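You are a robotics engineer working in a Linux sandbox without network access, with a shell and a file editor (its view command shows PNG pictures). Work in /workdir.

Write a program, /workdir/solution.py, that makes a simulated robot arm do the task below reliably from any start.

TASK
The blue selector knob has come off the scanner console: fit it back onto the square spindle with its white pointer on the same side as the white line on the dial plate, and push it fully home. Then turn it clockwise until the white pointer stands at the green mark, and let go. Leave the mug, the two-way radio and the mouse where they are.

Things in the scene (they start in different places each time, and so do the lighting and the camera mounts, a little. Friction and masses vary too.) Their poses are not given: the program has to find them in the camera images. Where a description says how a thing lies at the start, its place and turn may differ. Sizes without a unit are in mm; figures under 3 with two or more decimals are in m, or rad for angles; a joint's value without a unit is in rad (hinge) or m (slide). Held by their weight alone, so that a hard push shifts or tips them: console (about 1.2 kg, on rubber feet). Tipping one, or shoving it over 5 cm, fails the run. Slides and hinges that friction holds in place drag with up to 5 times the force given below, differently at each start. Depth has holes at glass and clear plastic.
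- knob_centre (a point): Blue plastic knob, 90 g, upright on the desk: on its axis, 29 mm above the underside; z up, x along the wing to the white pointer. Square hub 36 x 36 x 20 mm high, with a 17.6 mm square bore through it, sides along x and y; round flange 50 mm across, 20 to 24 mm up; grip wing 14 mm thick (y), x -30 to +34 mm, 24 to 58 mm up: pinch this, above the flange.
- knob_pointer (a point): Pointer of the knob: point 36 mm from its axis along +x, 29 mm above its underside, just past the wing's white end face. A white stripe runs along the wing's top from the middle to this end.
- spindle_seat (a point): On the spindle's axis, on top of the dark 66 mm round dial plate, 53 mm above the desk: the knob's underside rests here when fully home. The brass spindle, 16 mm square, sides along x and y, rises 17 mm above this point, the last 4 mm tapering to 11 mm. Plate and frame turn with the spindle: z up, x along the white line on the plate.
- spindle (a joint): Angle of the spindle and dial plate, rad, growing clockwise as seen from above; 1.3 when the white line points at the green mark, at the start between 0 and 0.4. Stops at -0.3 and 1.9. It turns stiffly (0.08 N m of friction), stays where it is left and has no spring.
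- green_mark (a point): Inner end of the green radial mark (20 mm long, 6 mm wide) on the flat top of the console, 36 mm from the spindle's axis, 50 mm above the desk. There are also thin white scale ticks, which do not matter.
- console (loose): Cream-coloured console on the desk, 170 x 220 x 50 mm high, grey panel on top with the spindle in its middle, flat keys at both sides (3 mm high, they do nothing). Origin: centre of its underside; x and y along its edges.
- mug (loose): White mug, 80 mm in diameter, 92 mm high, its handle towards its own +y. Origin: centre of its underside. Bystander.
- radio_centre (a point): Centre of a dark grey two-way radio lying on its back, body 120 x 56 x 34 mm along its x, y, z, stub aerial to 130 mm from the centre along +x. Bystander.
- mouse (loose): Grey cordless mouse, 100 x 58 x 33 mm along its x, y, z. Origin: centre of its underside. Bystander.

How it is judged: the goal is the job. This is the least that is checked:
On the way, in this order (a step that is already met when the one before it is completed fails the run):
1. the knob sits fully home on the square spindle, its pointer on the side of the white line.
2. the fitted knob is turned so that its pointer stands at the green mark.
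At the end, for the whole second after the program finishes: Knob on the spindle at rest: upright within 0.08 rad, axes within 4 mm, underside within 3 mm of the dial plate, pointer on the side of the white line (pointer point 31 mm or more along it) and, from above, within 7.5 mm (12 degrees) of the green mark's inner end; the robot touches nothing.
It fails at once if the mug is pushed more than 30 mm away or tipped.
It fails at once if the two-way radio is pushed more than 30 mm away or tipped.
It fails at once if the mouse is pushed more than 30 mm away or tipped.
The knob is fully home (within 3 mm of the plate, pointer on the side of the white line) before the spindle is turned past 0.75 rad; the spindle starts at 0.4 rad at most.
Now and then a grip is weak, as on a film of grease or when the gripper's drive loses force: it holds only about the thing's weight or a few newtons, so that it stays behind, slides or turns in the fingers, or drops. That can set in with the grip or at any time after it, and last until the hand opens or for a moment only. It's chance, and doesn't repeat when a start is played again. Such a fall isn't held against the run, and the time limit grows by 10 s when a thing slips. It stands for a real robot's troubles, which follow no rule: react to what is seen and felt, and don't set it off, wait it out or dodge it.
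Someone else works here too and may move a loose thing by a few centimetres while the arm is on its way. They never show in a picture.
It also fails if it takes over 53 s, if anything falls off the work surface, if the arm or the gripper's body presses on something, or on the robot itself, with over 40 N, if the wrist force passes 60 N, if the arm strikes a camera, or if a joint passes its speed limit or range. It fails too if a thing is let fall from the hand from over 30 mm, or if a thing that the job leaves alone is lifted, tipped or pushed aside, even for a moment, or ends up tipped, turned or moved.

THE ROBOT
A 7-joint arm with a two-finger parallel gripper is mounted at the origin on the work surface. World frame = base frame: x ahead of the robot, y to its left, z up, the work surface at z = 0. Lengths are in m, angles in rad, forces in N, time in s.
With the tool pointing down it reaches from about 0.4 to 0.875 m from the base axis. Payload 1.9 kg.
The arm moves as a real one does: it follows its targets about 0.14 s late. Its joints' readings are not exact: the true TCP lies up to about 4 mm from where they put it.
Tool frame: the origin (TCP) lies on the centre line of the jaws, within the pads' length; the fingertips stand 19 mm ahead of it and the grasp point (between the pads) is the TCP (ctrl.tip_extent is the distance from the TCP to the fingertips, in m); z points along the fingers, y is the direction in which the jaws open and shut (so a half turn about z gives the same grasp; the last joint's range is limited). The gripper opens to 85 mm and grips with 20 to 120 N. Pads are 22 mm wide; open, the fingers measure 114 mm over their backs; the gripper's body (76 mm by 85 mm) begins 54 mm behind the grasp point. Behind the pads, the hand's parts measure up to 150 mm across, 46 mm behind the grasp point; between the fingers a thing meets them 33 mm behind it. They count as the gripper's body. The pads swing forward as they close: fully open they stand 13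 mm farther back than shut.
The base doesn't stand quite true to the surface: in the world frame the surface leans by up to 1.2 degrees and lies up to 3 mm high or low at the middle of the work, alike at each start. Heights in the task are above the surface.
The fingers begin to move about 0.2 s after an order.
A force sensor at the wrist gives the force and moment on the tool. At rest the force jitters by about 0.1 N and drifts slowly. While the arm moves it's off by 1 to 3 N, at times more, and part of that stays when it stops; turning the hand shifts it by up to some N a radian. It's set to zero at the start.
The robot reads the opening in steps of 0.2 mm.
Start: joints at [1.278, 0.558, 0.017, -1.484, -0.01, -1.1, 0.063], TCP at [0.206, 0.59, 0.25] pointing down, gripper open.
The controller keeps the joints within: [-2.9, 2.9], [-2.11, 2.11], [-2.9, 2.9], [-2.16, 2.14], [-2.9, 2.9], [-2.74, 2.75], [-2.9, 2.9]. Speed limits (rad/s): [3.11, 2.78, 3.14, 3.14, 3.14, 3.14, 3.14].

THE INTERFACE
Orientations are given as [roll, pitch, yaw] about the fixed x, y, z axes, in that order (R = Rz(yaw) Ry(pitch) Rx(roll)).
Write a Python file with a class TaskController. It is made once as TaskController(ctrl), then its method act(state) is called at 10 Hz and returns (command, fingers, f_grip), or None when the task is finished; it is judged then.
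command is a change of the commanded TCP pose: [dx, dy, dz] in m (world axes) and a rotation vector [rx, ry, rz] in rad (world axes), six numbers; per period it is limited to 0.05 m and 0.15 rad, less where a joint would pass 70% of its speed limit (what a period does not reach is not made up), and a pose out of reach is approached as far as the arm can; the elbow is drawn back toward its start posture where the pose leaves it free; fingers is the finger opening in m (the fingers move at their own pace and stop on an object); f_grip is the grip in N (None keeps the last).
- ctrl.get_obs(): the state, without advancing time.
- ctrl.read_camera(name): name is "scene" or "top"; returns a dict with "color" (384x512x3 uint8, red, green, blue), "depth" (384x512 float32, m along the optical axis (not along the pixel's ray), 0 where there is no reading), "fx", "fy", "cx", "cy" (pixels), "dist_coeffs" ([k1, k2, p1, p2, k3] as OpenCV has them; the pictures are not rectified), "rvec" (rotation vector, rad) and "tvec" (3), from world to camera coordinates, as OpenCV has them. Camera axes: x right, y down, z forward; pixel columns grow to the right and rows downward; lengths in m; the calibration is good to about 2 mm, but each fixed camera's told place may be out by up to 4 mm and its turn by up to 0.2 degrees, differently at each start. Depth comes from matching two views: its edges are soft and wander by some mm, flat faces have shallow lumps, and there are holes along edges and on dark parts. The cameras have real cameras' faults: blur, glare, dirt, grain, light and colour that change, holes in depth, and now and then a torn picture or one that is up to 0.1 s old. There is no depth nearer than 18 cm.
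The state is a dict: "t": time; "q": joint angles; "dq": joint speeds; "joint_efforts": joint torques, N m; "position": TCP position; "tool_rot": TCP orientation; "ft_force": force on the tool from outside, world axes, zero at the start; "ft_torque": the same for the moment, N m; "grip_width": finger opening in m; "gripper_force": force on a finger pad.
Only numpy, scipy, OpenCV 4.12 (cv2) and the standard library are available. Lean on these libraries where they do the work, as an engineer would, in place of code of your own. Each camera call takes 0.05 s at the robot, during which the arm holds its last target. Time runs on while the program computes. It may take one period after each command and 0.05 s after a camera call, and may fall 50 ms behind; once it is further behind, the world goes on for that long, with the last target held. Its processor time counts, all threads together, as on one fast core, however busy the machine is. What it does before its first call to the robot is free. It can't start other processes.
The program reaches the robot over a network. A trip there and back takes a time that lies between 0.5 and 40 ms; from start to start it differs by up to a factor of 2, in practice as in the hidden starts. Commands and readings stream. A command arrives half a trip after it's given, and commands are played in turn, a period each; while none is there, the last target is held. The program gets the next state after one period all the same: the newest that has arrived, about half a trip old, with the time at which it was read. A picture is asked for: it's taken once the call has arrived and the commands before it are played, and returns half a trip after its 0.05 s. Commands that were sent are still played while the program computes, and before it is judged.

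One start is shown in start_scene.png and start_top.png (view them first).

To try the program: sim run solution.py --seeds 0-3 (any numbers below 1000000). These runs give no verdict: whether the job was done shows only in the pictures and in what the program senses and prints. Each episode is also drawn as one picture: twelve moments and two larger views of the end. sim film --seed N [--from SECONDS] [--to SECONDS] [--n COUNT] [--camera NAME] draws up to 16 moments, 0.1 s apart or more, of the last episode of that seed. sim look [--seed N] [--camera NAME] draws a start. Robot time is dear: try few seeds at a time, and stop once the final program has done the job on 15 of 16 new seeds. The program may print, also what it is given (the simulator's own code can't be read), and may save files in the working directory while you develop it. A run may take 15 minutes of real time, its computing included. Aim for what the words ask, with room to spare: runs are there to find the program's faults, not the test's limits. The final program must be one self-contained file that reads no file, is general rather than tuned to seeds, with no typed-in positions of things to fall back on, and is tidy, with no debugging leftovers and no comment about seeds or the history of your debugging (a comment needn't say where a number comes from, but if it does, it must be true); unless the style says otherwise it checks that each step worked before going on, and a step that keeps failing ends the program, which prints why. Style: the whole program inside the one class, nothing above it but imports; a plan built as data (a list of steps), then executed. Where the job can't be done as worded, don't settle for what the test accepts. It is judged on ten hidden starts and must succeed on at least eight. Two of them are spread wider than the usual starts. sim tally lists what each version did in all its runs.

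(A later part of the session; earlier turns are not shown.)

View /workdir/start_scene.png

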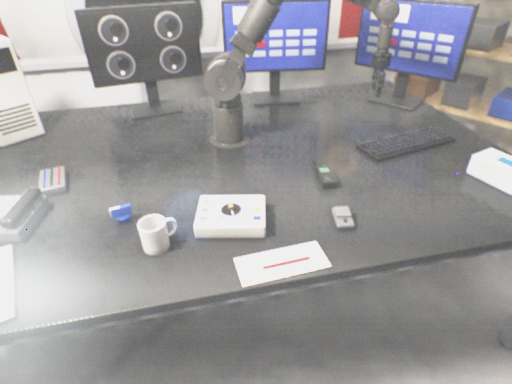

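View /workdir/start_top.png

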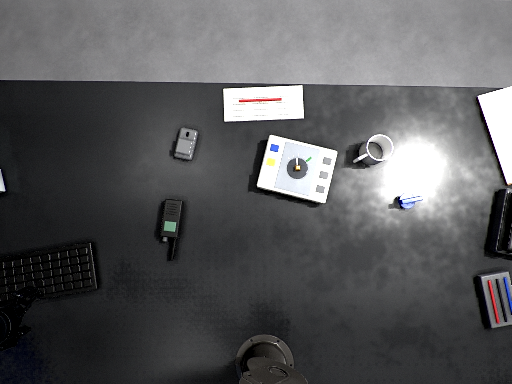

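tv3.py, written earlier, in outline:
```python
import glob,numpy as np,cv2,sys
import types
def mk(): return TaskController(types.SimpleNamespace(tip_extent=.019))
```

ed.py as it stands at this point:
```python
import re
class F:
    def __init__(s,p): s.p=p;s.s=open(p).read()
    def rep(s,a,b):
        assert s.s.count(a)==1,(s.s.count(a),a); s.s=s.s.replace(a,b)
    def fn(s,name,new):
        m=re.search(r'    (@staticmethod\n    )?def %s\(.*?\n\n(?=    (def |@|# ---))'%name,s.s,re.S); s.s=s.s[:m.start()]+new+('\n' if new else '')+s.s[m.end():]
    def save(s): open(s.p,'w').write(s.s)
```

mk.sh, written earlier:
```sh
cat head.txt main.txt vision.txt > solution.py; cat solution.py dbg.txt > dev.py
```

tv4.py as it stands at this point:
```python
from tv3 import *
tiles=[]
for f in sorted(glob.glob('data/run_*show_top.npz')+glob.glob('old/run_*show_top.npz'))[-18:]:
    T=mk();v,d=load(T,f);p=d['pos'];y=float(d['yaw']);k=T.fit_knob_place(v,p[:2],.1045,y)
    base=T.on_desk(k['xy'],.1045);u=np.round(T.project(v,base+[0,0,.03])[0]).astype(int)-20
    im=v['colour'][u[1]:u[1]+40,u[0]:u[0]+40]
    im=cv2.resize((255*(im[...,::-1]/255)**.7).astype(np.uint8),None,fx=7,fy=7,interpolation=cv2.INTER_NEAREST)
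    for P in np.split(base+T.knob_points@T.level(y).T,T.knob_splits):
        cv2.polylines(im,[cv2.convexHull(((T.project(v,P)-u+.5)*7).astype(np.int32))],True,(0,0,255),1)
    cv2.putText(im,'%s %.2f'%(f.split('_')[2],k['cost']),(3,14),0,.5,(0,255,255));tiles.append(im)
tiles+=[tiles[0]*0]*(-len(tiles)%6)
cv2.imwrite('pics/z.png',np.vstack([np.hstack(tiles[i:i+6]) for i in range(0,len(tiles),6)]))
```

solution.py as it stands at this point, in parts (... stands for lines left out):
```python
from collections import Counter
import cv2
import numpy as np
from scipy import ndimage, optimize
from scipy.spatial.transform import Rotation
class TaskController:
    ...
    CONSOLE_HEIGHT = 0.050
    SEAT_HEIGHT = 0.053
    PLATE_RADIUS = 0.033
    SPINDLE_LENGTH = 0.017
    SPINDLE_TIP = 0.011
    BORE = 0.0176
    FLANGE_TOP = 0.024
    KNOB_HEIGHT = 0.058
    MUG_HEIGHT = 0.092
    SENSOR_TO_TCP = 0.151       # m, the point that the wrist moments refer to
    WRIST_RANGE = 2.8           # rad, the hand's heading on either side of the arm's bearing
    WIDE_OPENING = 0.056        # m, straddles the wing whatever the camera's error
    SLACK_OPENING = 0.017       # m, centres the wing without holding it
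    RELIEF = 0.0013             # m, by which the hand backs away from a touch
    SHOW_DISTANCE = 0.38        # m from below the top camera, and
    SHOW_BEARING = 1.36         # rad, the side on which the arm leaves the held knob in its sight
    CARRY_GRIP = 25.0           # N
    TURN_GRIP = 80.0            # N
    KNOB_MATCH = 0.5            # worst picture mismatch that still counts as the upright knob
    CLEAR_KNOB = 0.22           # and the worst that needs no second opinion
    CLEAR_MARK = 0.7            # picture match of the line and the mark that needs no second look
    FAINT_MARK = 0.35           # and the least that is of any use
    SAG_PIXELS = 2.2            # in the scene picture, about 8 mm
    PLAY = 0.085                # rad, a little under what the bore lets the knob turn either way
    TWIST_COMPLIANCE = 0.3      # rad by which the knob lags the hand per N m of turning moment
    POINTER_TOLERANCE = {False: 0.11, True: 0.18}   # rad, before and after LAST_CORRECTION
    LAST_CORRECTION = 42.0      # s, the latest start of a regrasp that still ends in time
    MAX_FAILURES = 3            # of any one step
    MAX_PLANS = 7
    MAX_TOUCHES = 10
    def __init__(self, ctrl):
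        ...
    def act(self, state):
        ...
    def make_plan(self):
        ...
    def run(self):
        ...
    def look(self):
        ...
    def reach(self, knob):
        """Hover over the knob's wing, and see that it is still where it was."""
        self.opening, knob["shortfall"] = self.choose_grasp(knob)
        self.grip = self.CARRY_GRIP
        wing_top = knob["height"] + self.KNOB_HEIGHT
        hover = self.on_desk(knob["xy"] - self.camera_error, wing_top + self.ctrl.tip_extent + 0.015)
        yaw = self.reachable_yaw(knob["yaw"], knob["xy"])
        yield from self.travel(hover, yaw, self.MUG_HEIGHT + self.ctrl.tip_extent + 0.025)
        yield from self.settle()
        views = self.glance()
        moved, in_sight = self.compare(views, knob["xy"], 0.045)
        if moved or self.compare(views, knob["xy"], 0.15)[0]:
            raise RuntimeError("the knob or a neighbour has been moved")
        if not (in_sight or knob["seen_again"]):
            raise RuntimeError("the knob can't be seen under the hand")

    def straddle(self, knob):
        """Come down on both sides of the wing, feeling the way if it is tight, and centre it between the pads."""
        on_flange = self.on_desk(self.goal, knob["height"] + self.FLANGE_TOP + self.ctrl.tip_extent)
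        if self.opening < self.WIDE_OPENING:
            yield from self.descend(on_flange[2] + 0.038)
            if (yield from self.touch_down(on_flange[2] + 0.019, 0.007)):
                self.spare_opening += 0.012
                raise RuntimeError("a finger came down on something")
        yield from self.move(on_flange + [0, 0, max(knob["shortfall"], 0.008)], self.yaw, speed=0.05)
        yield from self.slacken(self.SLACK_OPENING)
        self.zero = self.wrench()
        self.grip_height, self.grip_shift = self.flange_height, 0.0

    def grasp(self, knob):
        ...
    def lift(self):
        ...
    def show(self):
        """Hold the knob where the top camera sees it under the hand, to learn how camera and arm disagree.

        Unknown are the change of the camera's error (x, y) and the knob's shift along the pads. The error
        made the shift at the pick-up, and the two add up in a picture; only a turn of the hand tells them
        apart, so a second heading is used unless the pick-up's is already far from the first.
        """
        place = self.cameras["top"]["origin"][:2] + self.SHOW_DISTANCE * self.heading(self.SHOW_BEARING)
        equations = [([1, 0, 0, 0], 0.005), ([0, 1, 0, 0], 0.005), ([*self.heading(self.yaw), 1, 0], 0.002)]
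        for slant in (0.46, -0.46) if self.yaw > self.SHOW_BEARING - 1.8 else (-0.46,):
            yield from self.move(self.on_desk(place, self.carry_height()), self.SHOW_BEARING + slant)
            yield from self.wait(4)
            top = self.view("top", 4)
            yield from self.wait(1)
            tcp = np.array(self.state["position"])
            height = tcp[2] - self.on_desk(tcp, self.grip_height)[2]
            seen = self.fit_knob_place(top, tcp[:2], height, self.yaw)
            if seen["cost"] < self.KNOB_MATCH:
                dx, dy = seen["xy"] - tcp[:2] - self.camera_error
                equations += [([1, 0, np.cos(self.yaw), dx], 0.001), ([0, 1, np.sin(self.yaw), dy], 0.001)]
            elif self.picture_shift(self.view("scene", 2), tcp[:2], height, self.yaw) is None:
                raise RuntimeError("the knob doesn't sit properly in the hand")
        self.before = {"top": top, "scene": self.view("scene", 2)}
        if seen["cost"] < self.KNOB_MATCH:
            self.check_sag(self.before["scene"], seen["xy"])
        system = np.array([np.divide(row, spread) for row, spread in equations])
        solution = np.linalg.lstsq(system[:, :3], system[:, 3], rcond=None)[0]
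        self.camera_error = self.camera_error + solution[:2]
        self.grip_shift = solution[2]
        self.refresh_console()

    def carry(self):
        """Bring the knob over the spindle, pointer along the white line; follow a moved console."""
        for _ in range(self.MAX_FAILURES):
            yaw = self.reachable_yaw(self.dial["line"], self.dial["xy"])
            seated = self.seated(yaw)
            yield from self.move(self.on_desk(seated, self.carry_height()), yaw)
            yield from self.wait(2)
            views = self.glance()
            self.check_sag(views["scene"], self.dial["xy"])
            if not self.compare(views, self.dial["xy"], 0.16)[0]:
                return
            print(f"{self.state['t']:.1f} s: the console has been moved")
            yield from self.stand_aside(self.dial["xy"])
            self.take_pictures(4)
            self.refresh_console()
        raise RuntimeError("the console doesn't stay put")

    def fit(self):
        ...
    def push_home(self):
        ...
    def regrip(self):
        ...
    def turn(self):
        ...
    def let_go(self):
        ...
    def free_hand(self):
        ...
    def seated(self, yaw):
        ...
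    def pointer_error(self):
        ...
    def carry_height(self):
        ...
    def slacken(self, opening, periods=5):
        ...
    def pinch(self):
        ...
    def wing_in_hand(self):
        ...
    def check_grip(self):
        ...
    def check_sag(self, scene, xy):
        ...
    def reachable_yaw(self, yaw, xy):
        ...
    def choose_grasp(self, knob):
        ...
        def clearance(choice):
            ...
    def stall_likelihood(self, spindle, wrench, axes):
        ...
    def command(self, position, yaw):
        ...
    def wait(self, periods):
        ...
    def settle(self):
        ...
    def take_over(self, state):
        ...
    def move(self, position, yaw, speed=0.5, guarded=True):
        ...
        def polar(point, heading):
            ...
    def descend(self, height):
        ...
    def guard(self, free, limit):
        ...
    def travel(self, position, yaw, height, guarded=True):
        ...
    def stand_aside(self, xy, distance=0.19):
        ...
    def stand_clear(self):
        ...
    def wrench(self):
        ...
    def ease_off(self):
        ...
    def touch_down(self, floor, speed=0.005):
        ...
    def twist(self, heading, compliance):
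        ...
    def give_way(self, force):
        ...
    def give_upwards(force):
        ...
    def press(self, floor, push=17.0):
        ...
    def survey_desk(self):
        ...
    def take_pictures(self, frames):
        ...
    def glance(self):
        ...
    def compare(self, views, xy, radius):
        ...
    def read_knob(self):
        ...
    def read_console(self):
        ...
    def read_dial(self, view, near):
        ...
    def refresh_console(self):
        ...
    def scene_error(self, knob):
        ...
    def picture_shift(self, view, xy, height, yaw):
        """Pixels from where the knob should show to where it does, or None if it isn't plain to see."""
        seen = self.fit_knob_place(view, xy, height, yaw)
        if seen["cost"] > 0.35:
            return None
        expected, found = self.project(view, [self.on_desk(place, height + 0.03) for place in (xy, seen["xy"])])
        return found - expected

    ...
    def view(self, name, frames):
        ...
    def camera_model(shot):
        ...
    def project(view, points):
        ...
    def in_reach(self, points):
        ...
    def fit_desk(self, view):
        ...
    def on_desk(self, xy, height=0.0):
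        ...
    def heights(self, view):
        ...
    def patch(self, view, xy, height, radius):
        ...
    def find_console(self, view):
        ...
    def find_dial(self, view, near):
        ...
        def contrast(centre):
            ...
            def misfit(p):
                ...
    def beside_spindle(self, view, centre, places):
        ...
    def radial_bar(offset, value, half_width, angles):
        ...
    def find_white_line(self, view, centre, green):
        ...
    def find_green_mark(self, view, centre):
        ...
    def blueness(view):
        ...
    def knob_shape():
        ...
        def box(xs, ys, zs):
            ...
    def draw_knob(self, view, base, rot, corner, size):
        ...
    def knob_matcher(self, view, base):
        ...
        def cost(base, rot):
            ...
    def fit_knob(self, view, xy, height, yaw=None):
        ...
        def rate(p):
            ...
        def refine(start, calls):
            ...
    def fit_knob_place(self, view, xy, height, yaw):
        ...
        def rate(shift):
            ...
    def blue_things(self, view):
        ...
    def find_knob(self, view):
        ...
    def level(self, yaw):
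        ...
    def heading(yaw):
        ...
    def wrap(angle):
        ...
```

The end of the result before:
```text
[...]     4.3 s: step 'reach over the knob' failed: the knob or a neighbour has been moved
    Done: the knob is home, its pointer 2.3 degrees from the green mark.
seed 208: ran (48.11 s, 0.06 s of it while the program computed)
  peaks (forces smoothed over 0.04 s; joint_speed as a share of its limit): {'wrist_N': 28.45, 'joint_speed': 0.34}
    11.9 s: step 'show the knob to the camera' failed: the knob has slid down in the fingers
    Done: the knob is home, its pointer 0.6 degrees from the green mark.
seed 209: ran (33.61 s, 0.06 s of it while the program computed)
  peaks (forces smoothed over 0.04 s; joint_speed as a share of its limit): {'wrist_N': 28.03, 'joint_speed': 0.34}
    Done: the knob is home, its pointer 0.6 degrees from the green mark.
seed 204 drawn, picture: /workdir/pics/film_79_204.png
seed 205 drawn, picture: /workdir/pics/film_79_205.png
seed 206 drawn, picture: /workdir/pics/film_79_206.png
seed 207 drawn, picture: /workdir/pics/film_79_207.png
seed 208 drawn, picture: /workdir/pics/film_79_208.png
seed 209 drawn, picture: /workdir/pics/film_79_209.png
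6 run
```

```bash
cd /workdir; sim run solution.py --seeds 210-215 | grep -v printed; sim film --seed 208 --from 7 --to 20 --n 16
```

```text
seed 210: ran (37.07 s, 0.07 s of it while the program computed)
  peaks (forces smoothed over 0.04 s; joint_speed as a share of its limit): {'wrist_N': 30.34, 'joint_speed': 0.27}; upsets: ['knob was moved 23 mm at 3.7 s']
    5.0 s: step 'reach over the knob' failed: the knob or a neighbour has been moved
    Done: the knob is home, its pointer 0.2 degrees from the green mark.
seed 211: stopped at 5.35 s: the force at the wrist passed 60 N (5.35 s, 0.05 s of it while the program computed)
  peaks (forces smoothed over 0.04 s; joint_speed as a share of its limit): {'wrist_N': 60.32, 'joint_speed': 0.36}; upsets: ['knob was moved 22 mm at 3.0 s']
seed 212: ran (31.5 s, 0.08 s of it while the program computed)
  peaks (forces smoothed over 0.04 s; joint_speed as a share of its limit): {'wrist_N': 29.04, 'joint_speed': 0.34}
    Done: the knob is home, its pointer 0.8 degrees from the green mark.
seed 213: ran (31.42 s, 0.07 s of it while the program computed)
  peaks (forces smoothed over 0.04 s; joint_speed as a share of its limit): {'wrist_N': 30.98, 'joint_speed': 0.36}
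    Done: the knob is home, its pointer 1.3 degrees from the green mark.
seed 214: ran (52.23 s, 0.06 s of it while the program computed)
  peaks (forces smoothed over 0.04 s; joint_speed as a share of its limit): {'wrist_N': 29.53, 'joint_speed': 0.46}; upsets: ['knob was moved 24 mm at 2.0 s']
    13.7 s: step 'carry the knob to the spindle' failed: the knob has slid down in the fingers
    Done: the knob is home, its pointer 0.4 degrees from the green mark.
seed 215: ran (35.47 s, 0.12 s of it while the program computed)
  peaks (forces smoothed over 0.04 s; joint_speed as a share of its limit): {'wrist_N': 30.32, 'joint_speed': 0.34}; upsets: ['knob was moved 25 mm at 1.6 s']
    2.8 s: step 'reach over the knob' failed: the knob or a neighbour has been moved
    Done: the knob is home, its pointer 0.2 degrees from the green mark.
seed 210 drawn, picture: /workdir/pics/film_85_210.png
seed 211 drawn, picture: /workdir/pics/film_85_211.png
seed 212 drawn, picture: /workdir/pics/film_85_212.png
seed 213 drawn, picture: /workdir/pics/film_85_213.png
seed 214 drawn, picture: /workdir/pics/film_85_214.png
seed 215 drawn, picture: /workdir/pics/film_85_215.png
6 run
picture: /workdir/pics/part_3_208.png
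```

View /workdir/pics/part_3_208.png

View /workdir/pics/film_85_211.png

```bash
cd /workdir; sim run dev.py --seeds 211,214,208 | grep -vE 'drawn|printed'
```

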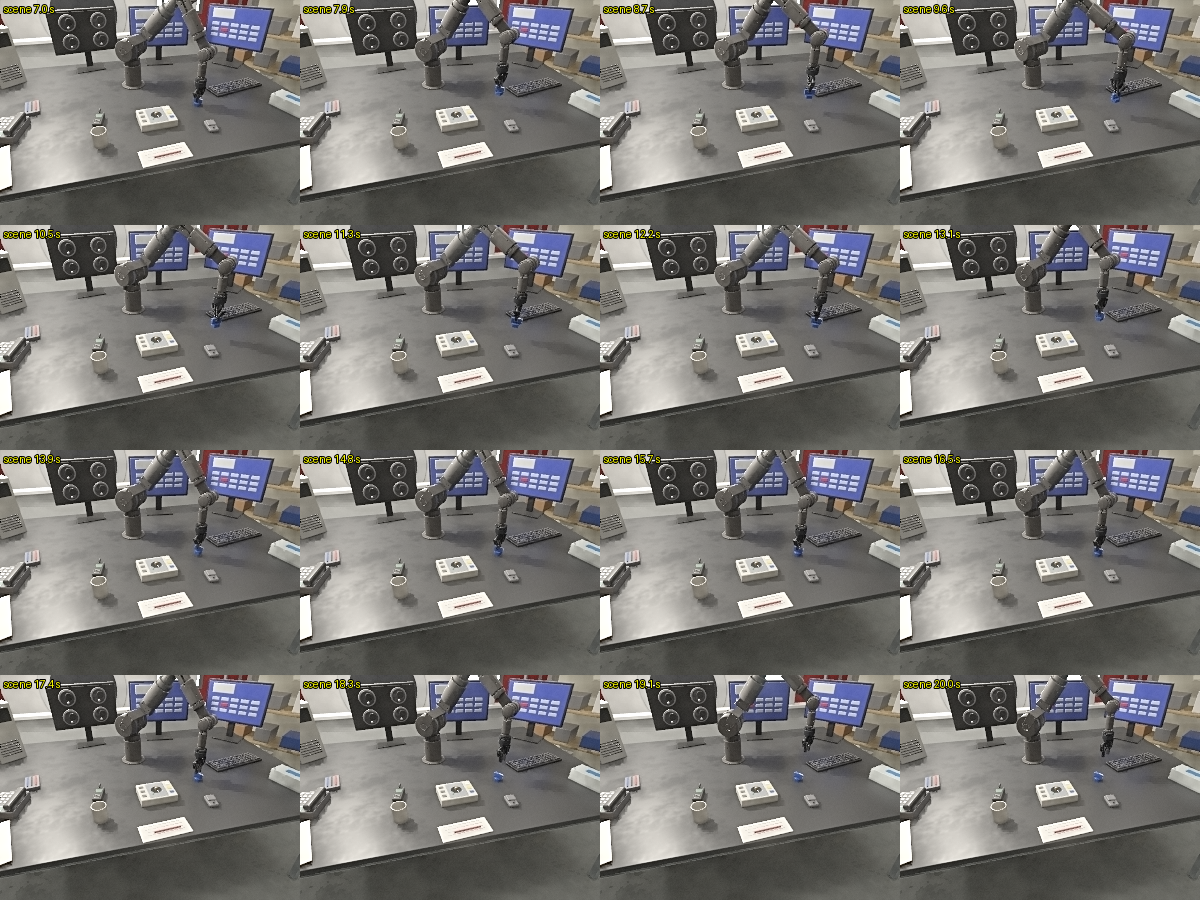

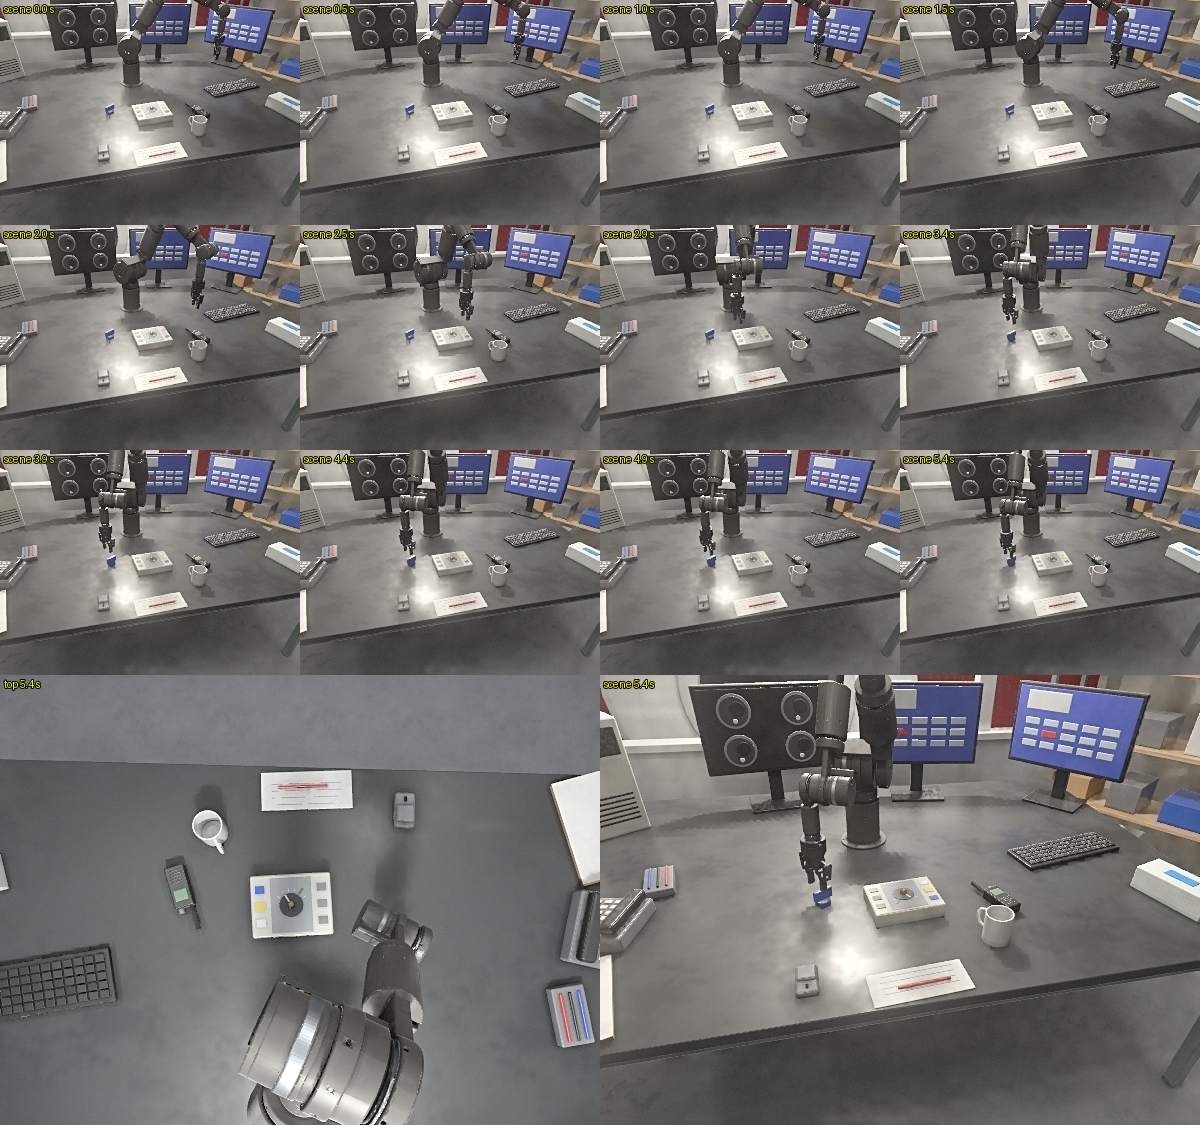

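```text
seed 211: stopped at 5.35 s: the force at the wrist passed 60 N (5.35 s, 0.05 s of it while the program computed)
  peaks (forces smoothed over 0.04 s; joint_speed as a share of its limit): {'wrist_N': 60.32, 'joint_speed': 0.36}; upsets: ['knob was moved 22 mm at 3.0 s']
    data/run_1799223655127_16025
    0.0 look knob [ 409.9 -204.6] yaw 122.6 cost 0.10 | dial [492.7  50.9] line 395.8 green 327.3
    4.1 reach open 0.056 short 0.000 relyaw 2.60
seed 214: ran (52.08 s)
  peaks (forces smoothed over 0.04 s; joint_speed as a share of its limit): {'wrist_N': 29.93, 'joint_speed': 0.46}; upsets: ['knob was moved 24 mm at 1.9 s']
    data/run_1799223655104_16026
    0.0 look knob [419.4 439.9] yaw -70.6 cost 0.16 | dial [659.9  68.4] line 399.5 green 337.4
    3.7 reach open 0.056 short 0.000 relyaw -2.04
    8.1 grasp gh 44.8
       inhand [ 0.  26.2] cost 0.67 h 0.1042
    11.9 show e [0. 0.] g 0.0
    13.6 s: step 'carry the knob to the spindle' failed: the knob has slid down in the fingers
    24.2 look knob [427.7 417.4] yaw -69.0 cost 0.15 | dial [659.9  68.4] line 399.5 green 337.4
    26.3 reach open 0.056 short 0.000 relyaw -1.98
    30.7 grasp gh 43.5
       inhand [ 1.3 -1.2] cost 0.14 h 0.1042
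    34.5 show e [ 1.8 -0.4] g -0.9
    36.0 carry px [0.2, 2.1, 3.7, 0.4, 0.8, 1.2]
    42.9 push_home off [ 0.4 -1.   0.2] dyaw 0.0
    48.0 turn Mz -0.06 hand-green 0.0
    50.3 look ERR -1.9 knob [660.9  71.3] yaw -24.5 cost 0.17 | dial [660.9  71.3] line 399.5 green 337.4
    Done: the knob is home, its pointer 1.9 degrees from the green mark.
seed 208: ran (31.69 s, 0.05 s of it while the program computed)
  peaks (forces smoothed over 0.04 s; joint_speed as a share of its limit): {'wrist_N': 32.53, 'joint_speed': 0.34}
    data/run_1799223655049_16029
    0.0 look knob [427.2 370. ] yaw 33.0 cost 0.10 | dial [542.2  48.2] line 377.5 green 324.5
    2.7 reach open 0.056 short 0.000 relyaw -0.14
    6.8 grasp gh 45.4
       inhand [ 3.3 -4.1] cost 0.13 h 0.1042
       inhand [-1.6 -2.1] cost 0.11 h 0.1033
    11.9 show e [2.  1.5] g -5.1
    13.6 carry px [-0.8, -0.4, None]
       miss 17.7 at [-1.   0.7 12.7] F [-6.4  4. ] 16.5
    22.8 push_home off [-2.7  2.1 -0. ] dyaw 0.0
    27.6 turn Mz 0.00 hand-green 0.0
    29.9 look ERR 0.8 knob [543.1  48.7] yaw -34.6 cost 0.10 | dial [543.1  48.7] line 377.5 green 324.5
    Done: the knob is home, its pointer 0.8 degrees from the green mark.
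3 run
```

```bash
cd /workdir; cat > tv9.py <<'E'
from tv3 import *
import glob,re,time,os
seen=set()
def ld(T,f,name):
    v,d=load(mk(),f);v['name']=name;T.desk=d['desk'];T.desk_seen[name]=T.fit_desk(v);return v
for f in sorted(glob.glob('old/*_reach_top.npz')+glob.glob('data/*_reach_top.npz'))[::-1]:
    n=int(re.search(r'_(\d\d)_reach',f).group(1));b=f[:-16]
    fs=[b+'%02d_%s.npz'%(n+k,s) for k,s in((-2,'look_top'),(-1,'look_scene'),(0,'reach_top'),(1,'reach_scene'))]
    if not all(map(os.path.exists,fs)): continue
    T=mk();t0,s0,t1,s1=[ld(T,x,x[:-4].split('_')[-1]) for x in fs]
    key=tuple(t0['origin'].round(4))+(n,)
    if key in seen: continue
    seen.add(key)
    k=T.find_knob(t0);T.before={'top':t0,'scene':s0};V={'top':t1,'scene':s1}
    mv=T.compare(V,k['xy'],.045)
    a=T.fit_knob_place(s0,k['xy'],k['height'],k['yaw']);t=time.time();c=T.fit_knob_place(s1,k['xy'],k['height'],k['yaw']);t=time.time()-t
    nxt=glob.glob(b+'%02d_look_top.npz'%(n+2));true=''
    if nxt:
        k2=T.find_knob(ld(mk(),nxt[0],'top') if 0 else load(T,nxt[0])[0]);true='TRUE %s %.0f'%(((k2['xy']-k['xy'])*1e3).round(),np.degrees(T.wrap(k2['yaw']-k['yaw'])))
    print(f[-22:-14],'h%.0f'%(k['height']*1e3),int(mv[0]),int(mv[1]),'d %.1f'%(np.linalg.norm(c['xy']-a['xy'])*1e3),'cost %.2f %.2f'%(a['cost'],c['cost']),true)
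E
python3 tv9.py
```

```text
29666_07 h0 0 1 d 1.3 cost 0.07 0.08 
29662_05 h0 0 1 d 0.3 cost 0.11 0.11 
29664_11 h0 0 1 d 1.4 cost 0.11 0.14 
29664_07 h0 0 1 d 2.0 cost 0.10 0.10 TRUE [-4.  2.] -1
29663_05 h0 0 1 d 1.7 cost 0.11 0.11 
20556_14 h53 0 1 d 0.8 cost 0.06 0.06 TRUE [4. 0.] -71
20556_05 h0 0 1 d 1.9 cost 0.07 0.07 
16477_05 h0 0 1 d 0.4 cost 0.06 0.06 
16474_05 h0 0 1 d 2.7 cost 0.07 0.11 
_7676_13 h53 0 1 d 1.8 cost 0.14 0.15 TRUE [1. 2.] -27
_6180_05 h0 0 1 d 2.6 cost 0.31 0.47 
_3685_05 h0 0 1 d 0.1 cost 0.11 0.11 
30745_14 h53 0 1 d 1.1 cost 0.17 0.17 TRUE [-4. -1.] -32
30744_05 h0 0 1 d 0.6 cost 0.10 0.11 
30748_05 h0 0 1 d 0.6 cost 0.12 0.11 
23153_09 h0 0 1 d 0.0 cost 0.13 0.14 
23153_05 h0 1 0 d 26.4 cost 0.14 0.15 TRUE [-15. -22.] -1
21871_13 h53 0 1 d 1.6 cost 0.24 0.23 TRUE [-2. -0.] -3
15619_05 h0 0 1 d 0.3 cost 0.10 0.12 
15623_18 h53 0 1 d 3.7 cost 0.14 0.18 TRUE [-1.  0.] -8
15623_14 h53 0 1 d 1.5 cost 0.14 0.20 TRUE [-1. -2.] 0
15621_09 h0 0 1 d 1.2 cost 0.12 0.13 
15621_05 h0 1 1 d 25.6 cost 0.13 0.13 TRUE [-25.   7.] 1
15620_13 h0 0 1 d 0.6 cost 0.08 0.10 
15620_07 h0 1 1 d 29.5 cost 0.07 0.08 TRUE [23. 19.] 0
_2508_23 h0 0 1 d 1.6 cost 0.08 0.10 
32691_09 h0 0 1 d 0.0 cost 0.10 0.10 
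32691_05 h0 1 0 d 19.1 cost 0.11 0.12 TRUE [ -0. -18.] -1
26593_05 h0 0 1 d 1.2 cost 0.11 0.14 
26596_05 h0 0 1 d 2.8 cost 0.12 0.11 
26591_19 h53 0 1 d 2.2 cost 0.15 0.16 TRUE [1. 0.] 8
26591_15 h53 0 1 d 0.3 cost 0.25 0.25 TRUE [-2.  0.] -72
25157_05 h0 0 1 d 2.0 cost 0.35 0.36 
25156_05 h0 0 1 d 2.0 cost 0.07 0.09 
17725_09 h0 0 1 d 0.5 cost 0.09 0.10 
17725_05 h0 1 1 d 22.1 cost 0.07 0.11 TRUE [-19. -10.] 0
16017_09 h0 0 1 d 1.3 cost 0.11 0.13 
16017_05 h0 1 1 d 16.7 cost 0.11 0.12 TRUE [ 9. 13.] 0
_9395_05 h0 0 1 d 1.8 cost 0.11 0.16 
_9393_09 h0 0 1 d 2.0 cost 0.18 0.15 
_9393_05 h0 1 1 d 38.7 cost 0.16 0.14 TRUE [31. 17.] 0
_9392_09 h0 0 1 d 1.3 cost 0.09 0.10 
_9392_05 h0 1 1 d 24.3 cost 0.09 0.12 TRUE [-21.  15.] -1
_9391_13 h0 0 1 d 0.4 cost 0.07 0.09 
_9391_05 h0 0 1 d 0.0 cost 0.07 0.09 
9_819_05 h0 0 1 d 1.1 cost 0.15 0.16 
3_818_05 h0 0 1 d 0.6 cost 0.10 0.11 
22547_19 h53 0 1 d 1.8 cost 0.29 0.30 TRUE [-0. -2.] -1
22547_03 h0 0 1 d 3.1 cost 0.10 0.14 
22551_14 h53 0 1 d 0.7 cost 0.20 0.20 TRUE [-2. -4.] -2
22551_06 h0 0 1 d 1.6 cost 0.12 0.15 
22549_15 h53 0 1 d 0.8 cost 0.11 0.12 TRUE [-1. -1.] 1
22549_07 h0 0 1 d 0.1 cost 0.09 0.09 
22549_03 h0 1 0 d 20.1 cost 0.10 0.10 TRUE [18. -9.] 0
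22548_03 h0 0 1 d 0.9 cost 0.12 0.11 
16025_05 h0 0 1 d 22.4 cost 0.13 0.13 
16026_14 h0 0 1 d 1.8 cost 0.15 0.16 
16026_05 h0 0 1 d 25.3 cost 0.16 0.16 
16029_05 h0 0 1 d 5.6 cost 0.11 0.13
```

```bash
cd /workdir; cat > e4.py <<'E'
from ed import F
m=F('main.txt')
m.rep('''        moved, in_sight = self.compare(views, knob["xy"], 0.045)
        if moved or self.compare(views, knob["xy"], 0.15)[0]:
            raise RuntimeError("the knob or a neighbour has been moved")
        if not (in_sight or knob["seen_again"]):
''','''        was, now = (self.fit_knob_place(pictures["scene"], knob["xy"], knob["height"], knob["yaw"])
                    for pictures in (self.before, views))
        knob["in_sight"] = max(was["cost"], now["cost"]) < self.PLAIN_KNOB
        shifted = knob["in_sight"] and np.linalg.norm(now["xy"] - was["xy"]) > 0.009
        if shifted or any(self.has_moved(views, knob["xy"], radius) for radius in (0.045, 0.15)):
            raise RuntimeError("the knob or a neighbour has been moved")
        if not (knob["in_sight"] or knob["seen_again"]):
''')
m.rep('''feeling the way if it is tight, and centre it between the pads."""''','''by feel if it is tight or hidden, and centre it between the pads."""''')
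m.rep('''        if self.opening < self.WIDE_OPENING:
''','''        if self.opening < self.WIDE_OPENING or not knob["in_sight"]:
''')
m.rep('''if not self.compare(views, self.dial["xy"], 0.16)[0]:''','''if not self.has_moved(views, self.dial["xy"], 0.16):''')
m.fn('compare','''    def has_moved(self, views, xy, radius):
        """Whether bare desk now shows where something stood near xy."""
        for name, before in self.before.items():
            stood = np.abs(self.heights(before) - 0.046) < 0.016
            stood &= np.linalg.norm(before["points"][..., :2] - xy.astype(np.float32), axis=-1) < radius
            bare = ndimage.binary_opening(stood & (self.heights(views[name]) < 0.012), np.ones((2, 2)))
            if bare.sum() > 10 + 0.01 * stood.sum():
                return True
        return False

''')
m.rep('''            elif self.picture_shift(self.view("scene", 2), tcp[:2], height, self.yaw) is None:
                raise RuntimeError("the knob doesn't sit properly in the hand")
''','''            else:
                shift = self.picture_shift(self.view("scene", 2), tcp[:2], height, self.yaw)
                if shift is None or np.linalg.norm(shift) > 2 * self.SAG_PIXELS:
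                    raise RuntimeError("the knob doesn't sit properly in the hand")
''')
m.rep('''if seen["cost"] > 0.35:''','''if seen["cost"] > self.PLAIN_KNOB:''')
m.rep('''    CLEAR_KNOB = 0.22           # and the worst that needs no second opinion
''','''    PLAIN_KNOB = 0.35           # the worst that places it well enough to tell a shift
    CLEAR_KNOB = 0.22           # and the worst that needs no second opinion
''')
m.save()
E
python3 e4.py; sh mk.sh; grep -n 'compare(' solution.py; awk 'length>120' solution.py; mv data/run_* old; sim run dev.py --seeds 211,214 | grep -vE 'drawn|printed|inhand'
```

```text
seed 211: ran (37.37 s, 0.1 s of it while the program computed)
  peaks (forces smoothed over 0.04 s; joint_speed as a share of its limit): {'wrist_N': 27.76, 'joint_speed': 0.36}; upsets: ['knob was moved 22 mm at 3.0 s']
    data/run_1799223764686_20484
    0.0 look knob [ 409.9 -204.6] yaw 122.6 cost 0.10 | dial [492.7  50.9] line 395.8 green 327.3
    4.1 s: step 'reach over the knob' failed: the knob or a neighbour has been moved
    6.8 look knob [ 430.4 -195.7] yaw 122.8 cost 0.10 | dial [492.4  50.3] line 396.3 green 328.6
    8.9 reach open 0.056 short 0.000 relyaw 2.57
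    13.8 grasp gh 41.5
    19.5 show e [-4.8 -1.3] g -0.5
    21.0 carry px [0.5, 0.6, 1.0, 0.7]
    28.2 push_home off [-1.2  1.1  0.5] dyaw 0.0
    33.3 turn Mz 0.03 hand-green -0.3
    35.6 look ERR 0.7 knob [495.  51.] yaw -32.0 cost 0.08 | dial [495.  51.] line 395.8 green 327.3
    Done: the knob is home, its pointer 0.7 degrees from the green mark.
seed 214: ran (34.24 s, 0.06 s of it while the program computed)
  peaks (forces smoothed over 0.04 s; joint_speed as a share of its limit): {'wrist_N': 29.5, 'joint_speed': 0.39}; upsets: ['knob was moved 24 mm at 2.0 s']
    data/run_1799223764649_20486
    0.0 look knob [419.4 439.9] yaw -70.6 cost 0.16 | dial [659.9  68.4] line 399.5 green 337.4
    3.8 s: step 'reach over the knob' failed: the knob or a neighbour has been moved
    6.4 look knob [434.  419.6] yaw -68.9 cost 0.16 | dial [659.9  68.4] line 399.5 green 337.4
    8.4 reach open 0.056 short 0.000 relyaw -1.97
    12.8 grasp gh 43.5
    16.6 show e [ 1.3 -1.3] g -1.8
    18.2 carry px [0.2, 0.3, 0.7, 1.0]
    25.1 push_home off [ 0.1 -1.4  0.2] dyaw 0.0
    30.2 turn Mz -0.03 hand-green 0.0
    32.5 look ERR -2.2 knob [660.3  70.5] yaw -24.8 cost 0.16 | dial [660.3  70.5] line 399.5 green 337.4
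    Done: the knob is home, its pointer 2.2 degrees from the green mark.
2 run
```

```bash
cd /workdir; md5sum solution.py; sim run solution.py --seeds 300-307 | grep -vE 'printed|drawn'
```

```text
fdf810914a8aa88d19e5c5873384ca90  solution.py
seed 300: ran (39.59 s, 0.05 s of it while the program computed)
  peaks (forces smoothed over 0.04 s; joint_speed as a share of its limit): {'wrist_N': 30.79, 'joint_speed': 0.39}; upsets: ['knob was moved 15 mm at 3.0 s']
    4.2 s: step 'reach over the knob' failed: the knob or a neighbour has been moved
    Done: the knob is home, its pointer 0.7 degrees from the green mark.
seed 301: ran (44.03 s, 0.05 s of it while the program computed)
  peaks (forces smoothed over 0.04 s; joint_speed as a share of its limit): {'wrist_N': 29.86, 'joint_speed': 0.36}; upsets: ['knob was moved 23 mm at 1.8 s']
    3.1 s: step 'reach over the knob' failed: the knob or a neighbour has been moved
    Done: the knob is home, its pointer 1.8 degrees from the green mark.
seed 302: ran (47.18 s, 0.07 s of it while the program computed)
  peaks (forces smoothed over 0.04 s; joint_speed as a share of its limit): {'wrist_N': 28.13, 'joint_speed': 0.47}; upsets: ['knob was moved 35 mm at 1.9 s']
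    3.6 s: step 'reach over the knob' failed: the knob or a neighbour has been moved
    13.3 s: step 'lift the knob' failed: the wing isn't held (opening 0 mm)
    Done: the knob is home, its pointer 2.0 degrees from the green mark.
seed 303: ran (30.57 s, 0.07 s of it while the program computed)
  peaks (forces smoothed over 0.04 s; joint_speed as a share of its limit): {'wrist_N': 36.48, 'joint_speed': 0.47}
    Done: the knob is home, its pointer 0.4 degrees from the green mark.
seed 304: ran (42.07 s, 0.06 s of it while the program computed)
  peaks (forces smoothed over 0.04 s; joint_speed as a share of its limit): {'wrist_N': 28.55, 'joint_speed': 0.36}
    10.5 s: step 'lift the knob' failed: the wing isn't held (opening 0 mm)
    Done: the knob is home, its pointer 0.9 degrees from the green mark.
seed 305: ran (37.93 s)
  peaks (forces smoothed over 0.04 s; joint_speed as a share of its limit): {'wrist_N': 29.93, 'joint_speed': 0.35}; upsets: ['knob was moved 32 mm at 3.1 s']
    4.3 s: step 'reach over the knob' failed: the knob or a neighbour has been moved
    Done: the knob is home, its pointer 1.5 degrees from the green mark.
seed 306: ran (37.78 s, 0.05 s of it while the program computed)
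  peaks (forces smoothed over 0.04 s; joint_speed as a share of its limit): {'wrist_N': 31.27, 'joint_speed': 0.35}; upsets: ['knob was moved 31 mm at 2.7 s']
    4.1 s: step 'reach over the knob' failed: the knob or a neighbour has been moved
    Done: the knob is home, its pointer 1.4 degrees from the green mark.
seed 307: ran (31.39 s, 0.07 s of it while the program computed)
  peaks (forces smoothed over 0.04 s; joint_speed as a share of its limit): {'wrist_N': 30.06, 'joint_speed': 0.22}
    Done: the knob is home, its pointer 0.6 degrees from the green mark.
8 run
```

```bash
cd /workdir; sim run solution.py --seeds 308-315 | grep -vE 'printed|drawn'; ls pics | grep -E '_3(0|1)[0-9]\.png'
```

```text
seed 308: ran (37.94 s, 0.06 s of it while the program computed)
  peaks (forces smoothed over 0.04 s; joint_speed as a share of its limit): {'wrist_N': 30.6, 'joint_speed': 0.37}; upsets: ['knob was moved 21 mm at 1.8 s']
    3.2 s: step 'reach over the knob' failed: the knob or a neighbour has been moved
    Done: the knob is home, its pointer 0.3 degrees from the green mark.
seed 309: ran (35.33 s, 0.07 s of it while the program computed)
  peaks (forces smoothed over 0.04 s; joint_speed as a share of its limit): {'wrist_N': 31.31, 'joint_speed': 0.35}
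    Done: the knob is home, its pointer 0.5 degrees from the green mark.
seed 310: ran (30.89 s, 0.07 s of it while the program computed)
  peaks (forces smoothed over 0.04 s; joint_speed as a share of its limit): {'wrist_N': 29.98, 'joint_speed': 0.34}
    Done: the knob is home, its pointer 0.4 degrees from the green mark.
seed 311: ran (29.68 s, 0.06 s of it while the program computed)
  peaks (forces smoothed over 0.04 s; joint_speed as a share of its limit): {'wrist_N': 32.84, 'joint_speed': 0.34}
    Done: the knob is home, its pointer 0.3 degrees from the green mark.
seed 312: ran (34.16 s)
  peaks (forces smoothed over 0.04 s; joint_speed as a share of its limit): {'wrist_N': 32.07, 'joint_speed': 0.38}; upsets: ['knob was moved 31 mm at 2.6 s']
    4.1 s: step 'reach over the knob' failed: the knob or a neighbour has been moved
    Done: the knob is home, its pointer 0.4 degrees from the green mark.
seed 313: ran (33.82 s)
  peaks (forces smoothed over 0.04 s; joint_speed as a share of its limit): {'wrist_N': 32.89, 'joint_speed': 0.35}; upsets: ['knob was moved 16 mm at 1.7 s']
    3.4 s: step 'reach over the knob' failed: the knob or a neighbour has been moved
    Done: the knob is home, its pointer 0.3 degrees from the green mark.
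seed 314: ran (38.21 s, 0.06 s of it while the program computed)
  peaks (forces smoothed over 0.04 s; joint_speed as a share of its limit): {'wrist_N': 27.75, 'joint_speed': 0.35}; upsets: ['knob was moved 18 mm at 3.2 s']
    4.3 s: step 'reach over the knob' failed: the knob or a neighbour has been moved
    Done: the knob is home, its pointer 0.2 degrees from the green mark.
seed 315: ran (30.93 s, 0.06 s of it while the program computed)
  peaks (forces smoothed over 0.04 s; joint_speed as a share of its limit): {'wrist_N': 25.6, 'joint_speed': 0.34}
    Done: the knob is home, its pointer 0.9 degrees from the green mark.
8 run
film_106_308.png
film_106_309.png
film_106_310.png
film_106_311.png
film_106_312.png
film_106_313.png
film_106_314.png
film_106_315.png
film_98_300.png
film_98_301.png
film_98_302.png
film_98_303.png
film_98_304.png
film_98_305.png
film_98_306.png
film_98_307.png
```

```bash
cd /workdir; python3 - <<'E'
import cv2,glob,numpy as np
T=[]
for s in range(300,316):
    im=cv2.imread(glob.glob(f'pics/film_*_{s}.png')[0]);row=[]
    for x0,(ya,yb,xa,xb) in((0,(60,330,170,440)),(600,(190,330,180,420))):
        v=im[675:,x0:x0+600];b=v[...,0].astype(float)-v[...,2];b=cv2.blur(np.clip(b-30,0,60),(17,17))
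        y,x=np.unravel_index(b[ya:yb,xa:xb].argmax(),(yb-ya,xb-xa));y+=ya;x+=xa
        row.append(cv2.resize(v[y-28:y+28,x-28:x+28],None,fx=4,fy=4,interpolation=cv2.INTER_CUBIC))
    t=np.hstack(row);cv2.putText(t,str(s),(3,15),0,.5,(0,0,255),2);T.append(t)
cv2.imwrite('pics/z.png',np.vstack([np.hstack(T[i:i+4]) for i in range(0,16,4)]))
E
sim tally | tail -25; md5sum solution.py; head -8 solution.py; grep -nE 'open\(|seed|debug' solution.py
```

View /workdir/pics/z.png

```text
versions 1-6: 25 runs
version 7, dev.py: 4 runs, on seeds 4-7; peak wrist force 50 N, highest fall 0 mm, largest shift of a thing to be left alone 0 mm
version 8, dev.py: 6 runs, on seeds 8-9,11,18,20,34; peak wrist force 37 N, highest fall 0 mm, largest shift of a thing to be left alone 0 mm
version 9, slip.py: 2 runs, on seeds 4,7; peak wrist force 50 N, highest fall 0 mm, largest shift of a thing to be left alone 0 mm
version 10, dev.py: 8 runs, on seeds 11,100-106; peak wrist force 52 N, highest fall 0 mm, largest shift of a thing to be left alone 0 mm
version 11, dev.py: 6 runs, on seeds 102,104-108; peak wrist force 30 N, highest fall 1 mm, largest shift of a thing to be left alone 0 mm
version 12, dev.py: 8 runs, on seeds 104,107,109-114; peak wrist force 43 N, highest fall 1 mm, largest shift of a thing to be left alone 0 mm
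version 13, dev.py: 6 runs, on seeds 109-110,112,114-116; peak wrist force 45 N, highest fall 0 mm, largest shift of a thing to be left alone 0 mm
version 14, dev.py: 4 runs, on seeds 11,110,112,116; peak wrist force 33 N, highest fall 0 mm, largest shift of a thing to be left alone 0 mm
version 15, solution.py: 16 runs, on seeds 200-215; peak wrist force 60 N, highest fall 0 mm, largest shift of a thing to be left alone 0 mm
version 16, dev.py: 3 runs, on seeds 208,211,214; peak wrist force 60 N, highest fall 0 mm, largest shift of a thing to be left alone 0 mm
version 17, dev.py: 2 runs, on seeds 211,214; peak wrist force 30 N, highest fall 0 mm, largest shift of a thing to be left alone 0 mm
version 18, solution.py as it stands: 16 runs, on seeds 300-315; peak wrist force 36 N, highest fall 0 mm, largest shift of a thing to be left alone 0 mm
fdf810914a8aa88d19e5c5873384ca90  solution.py
from collections import Counter

import cv2
import numpy as np
from scipy import ndimage, optimize
from scipy.spatial.transform import Rotation
```

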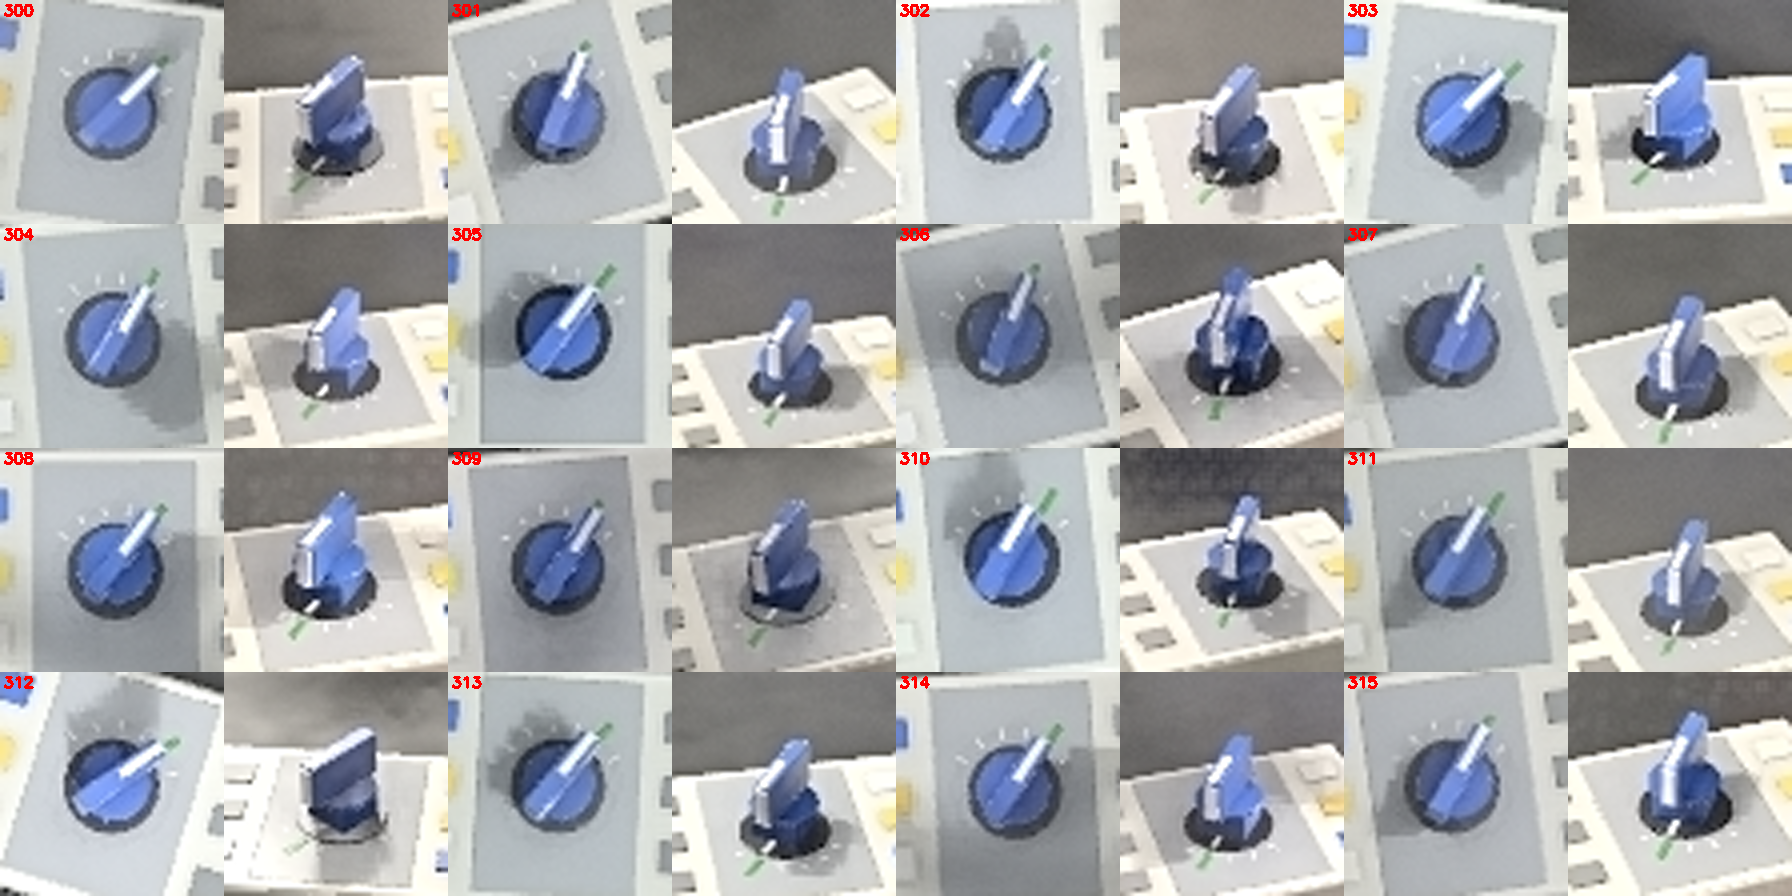

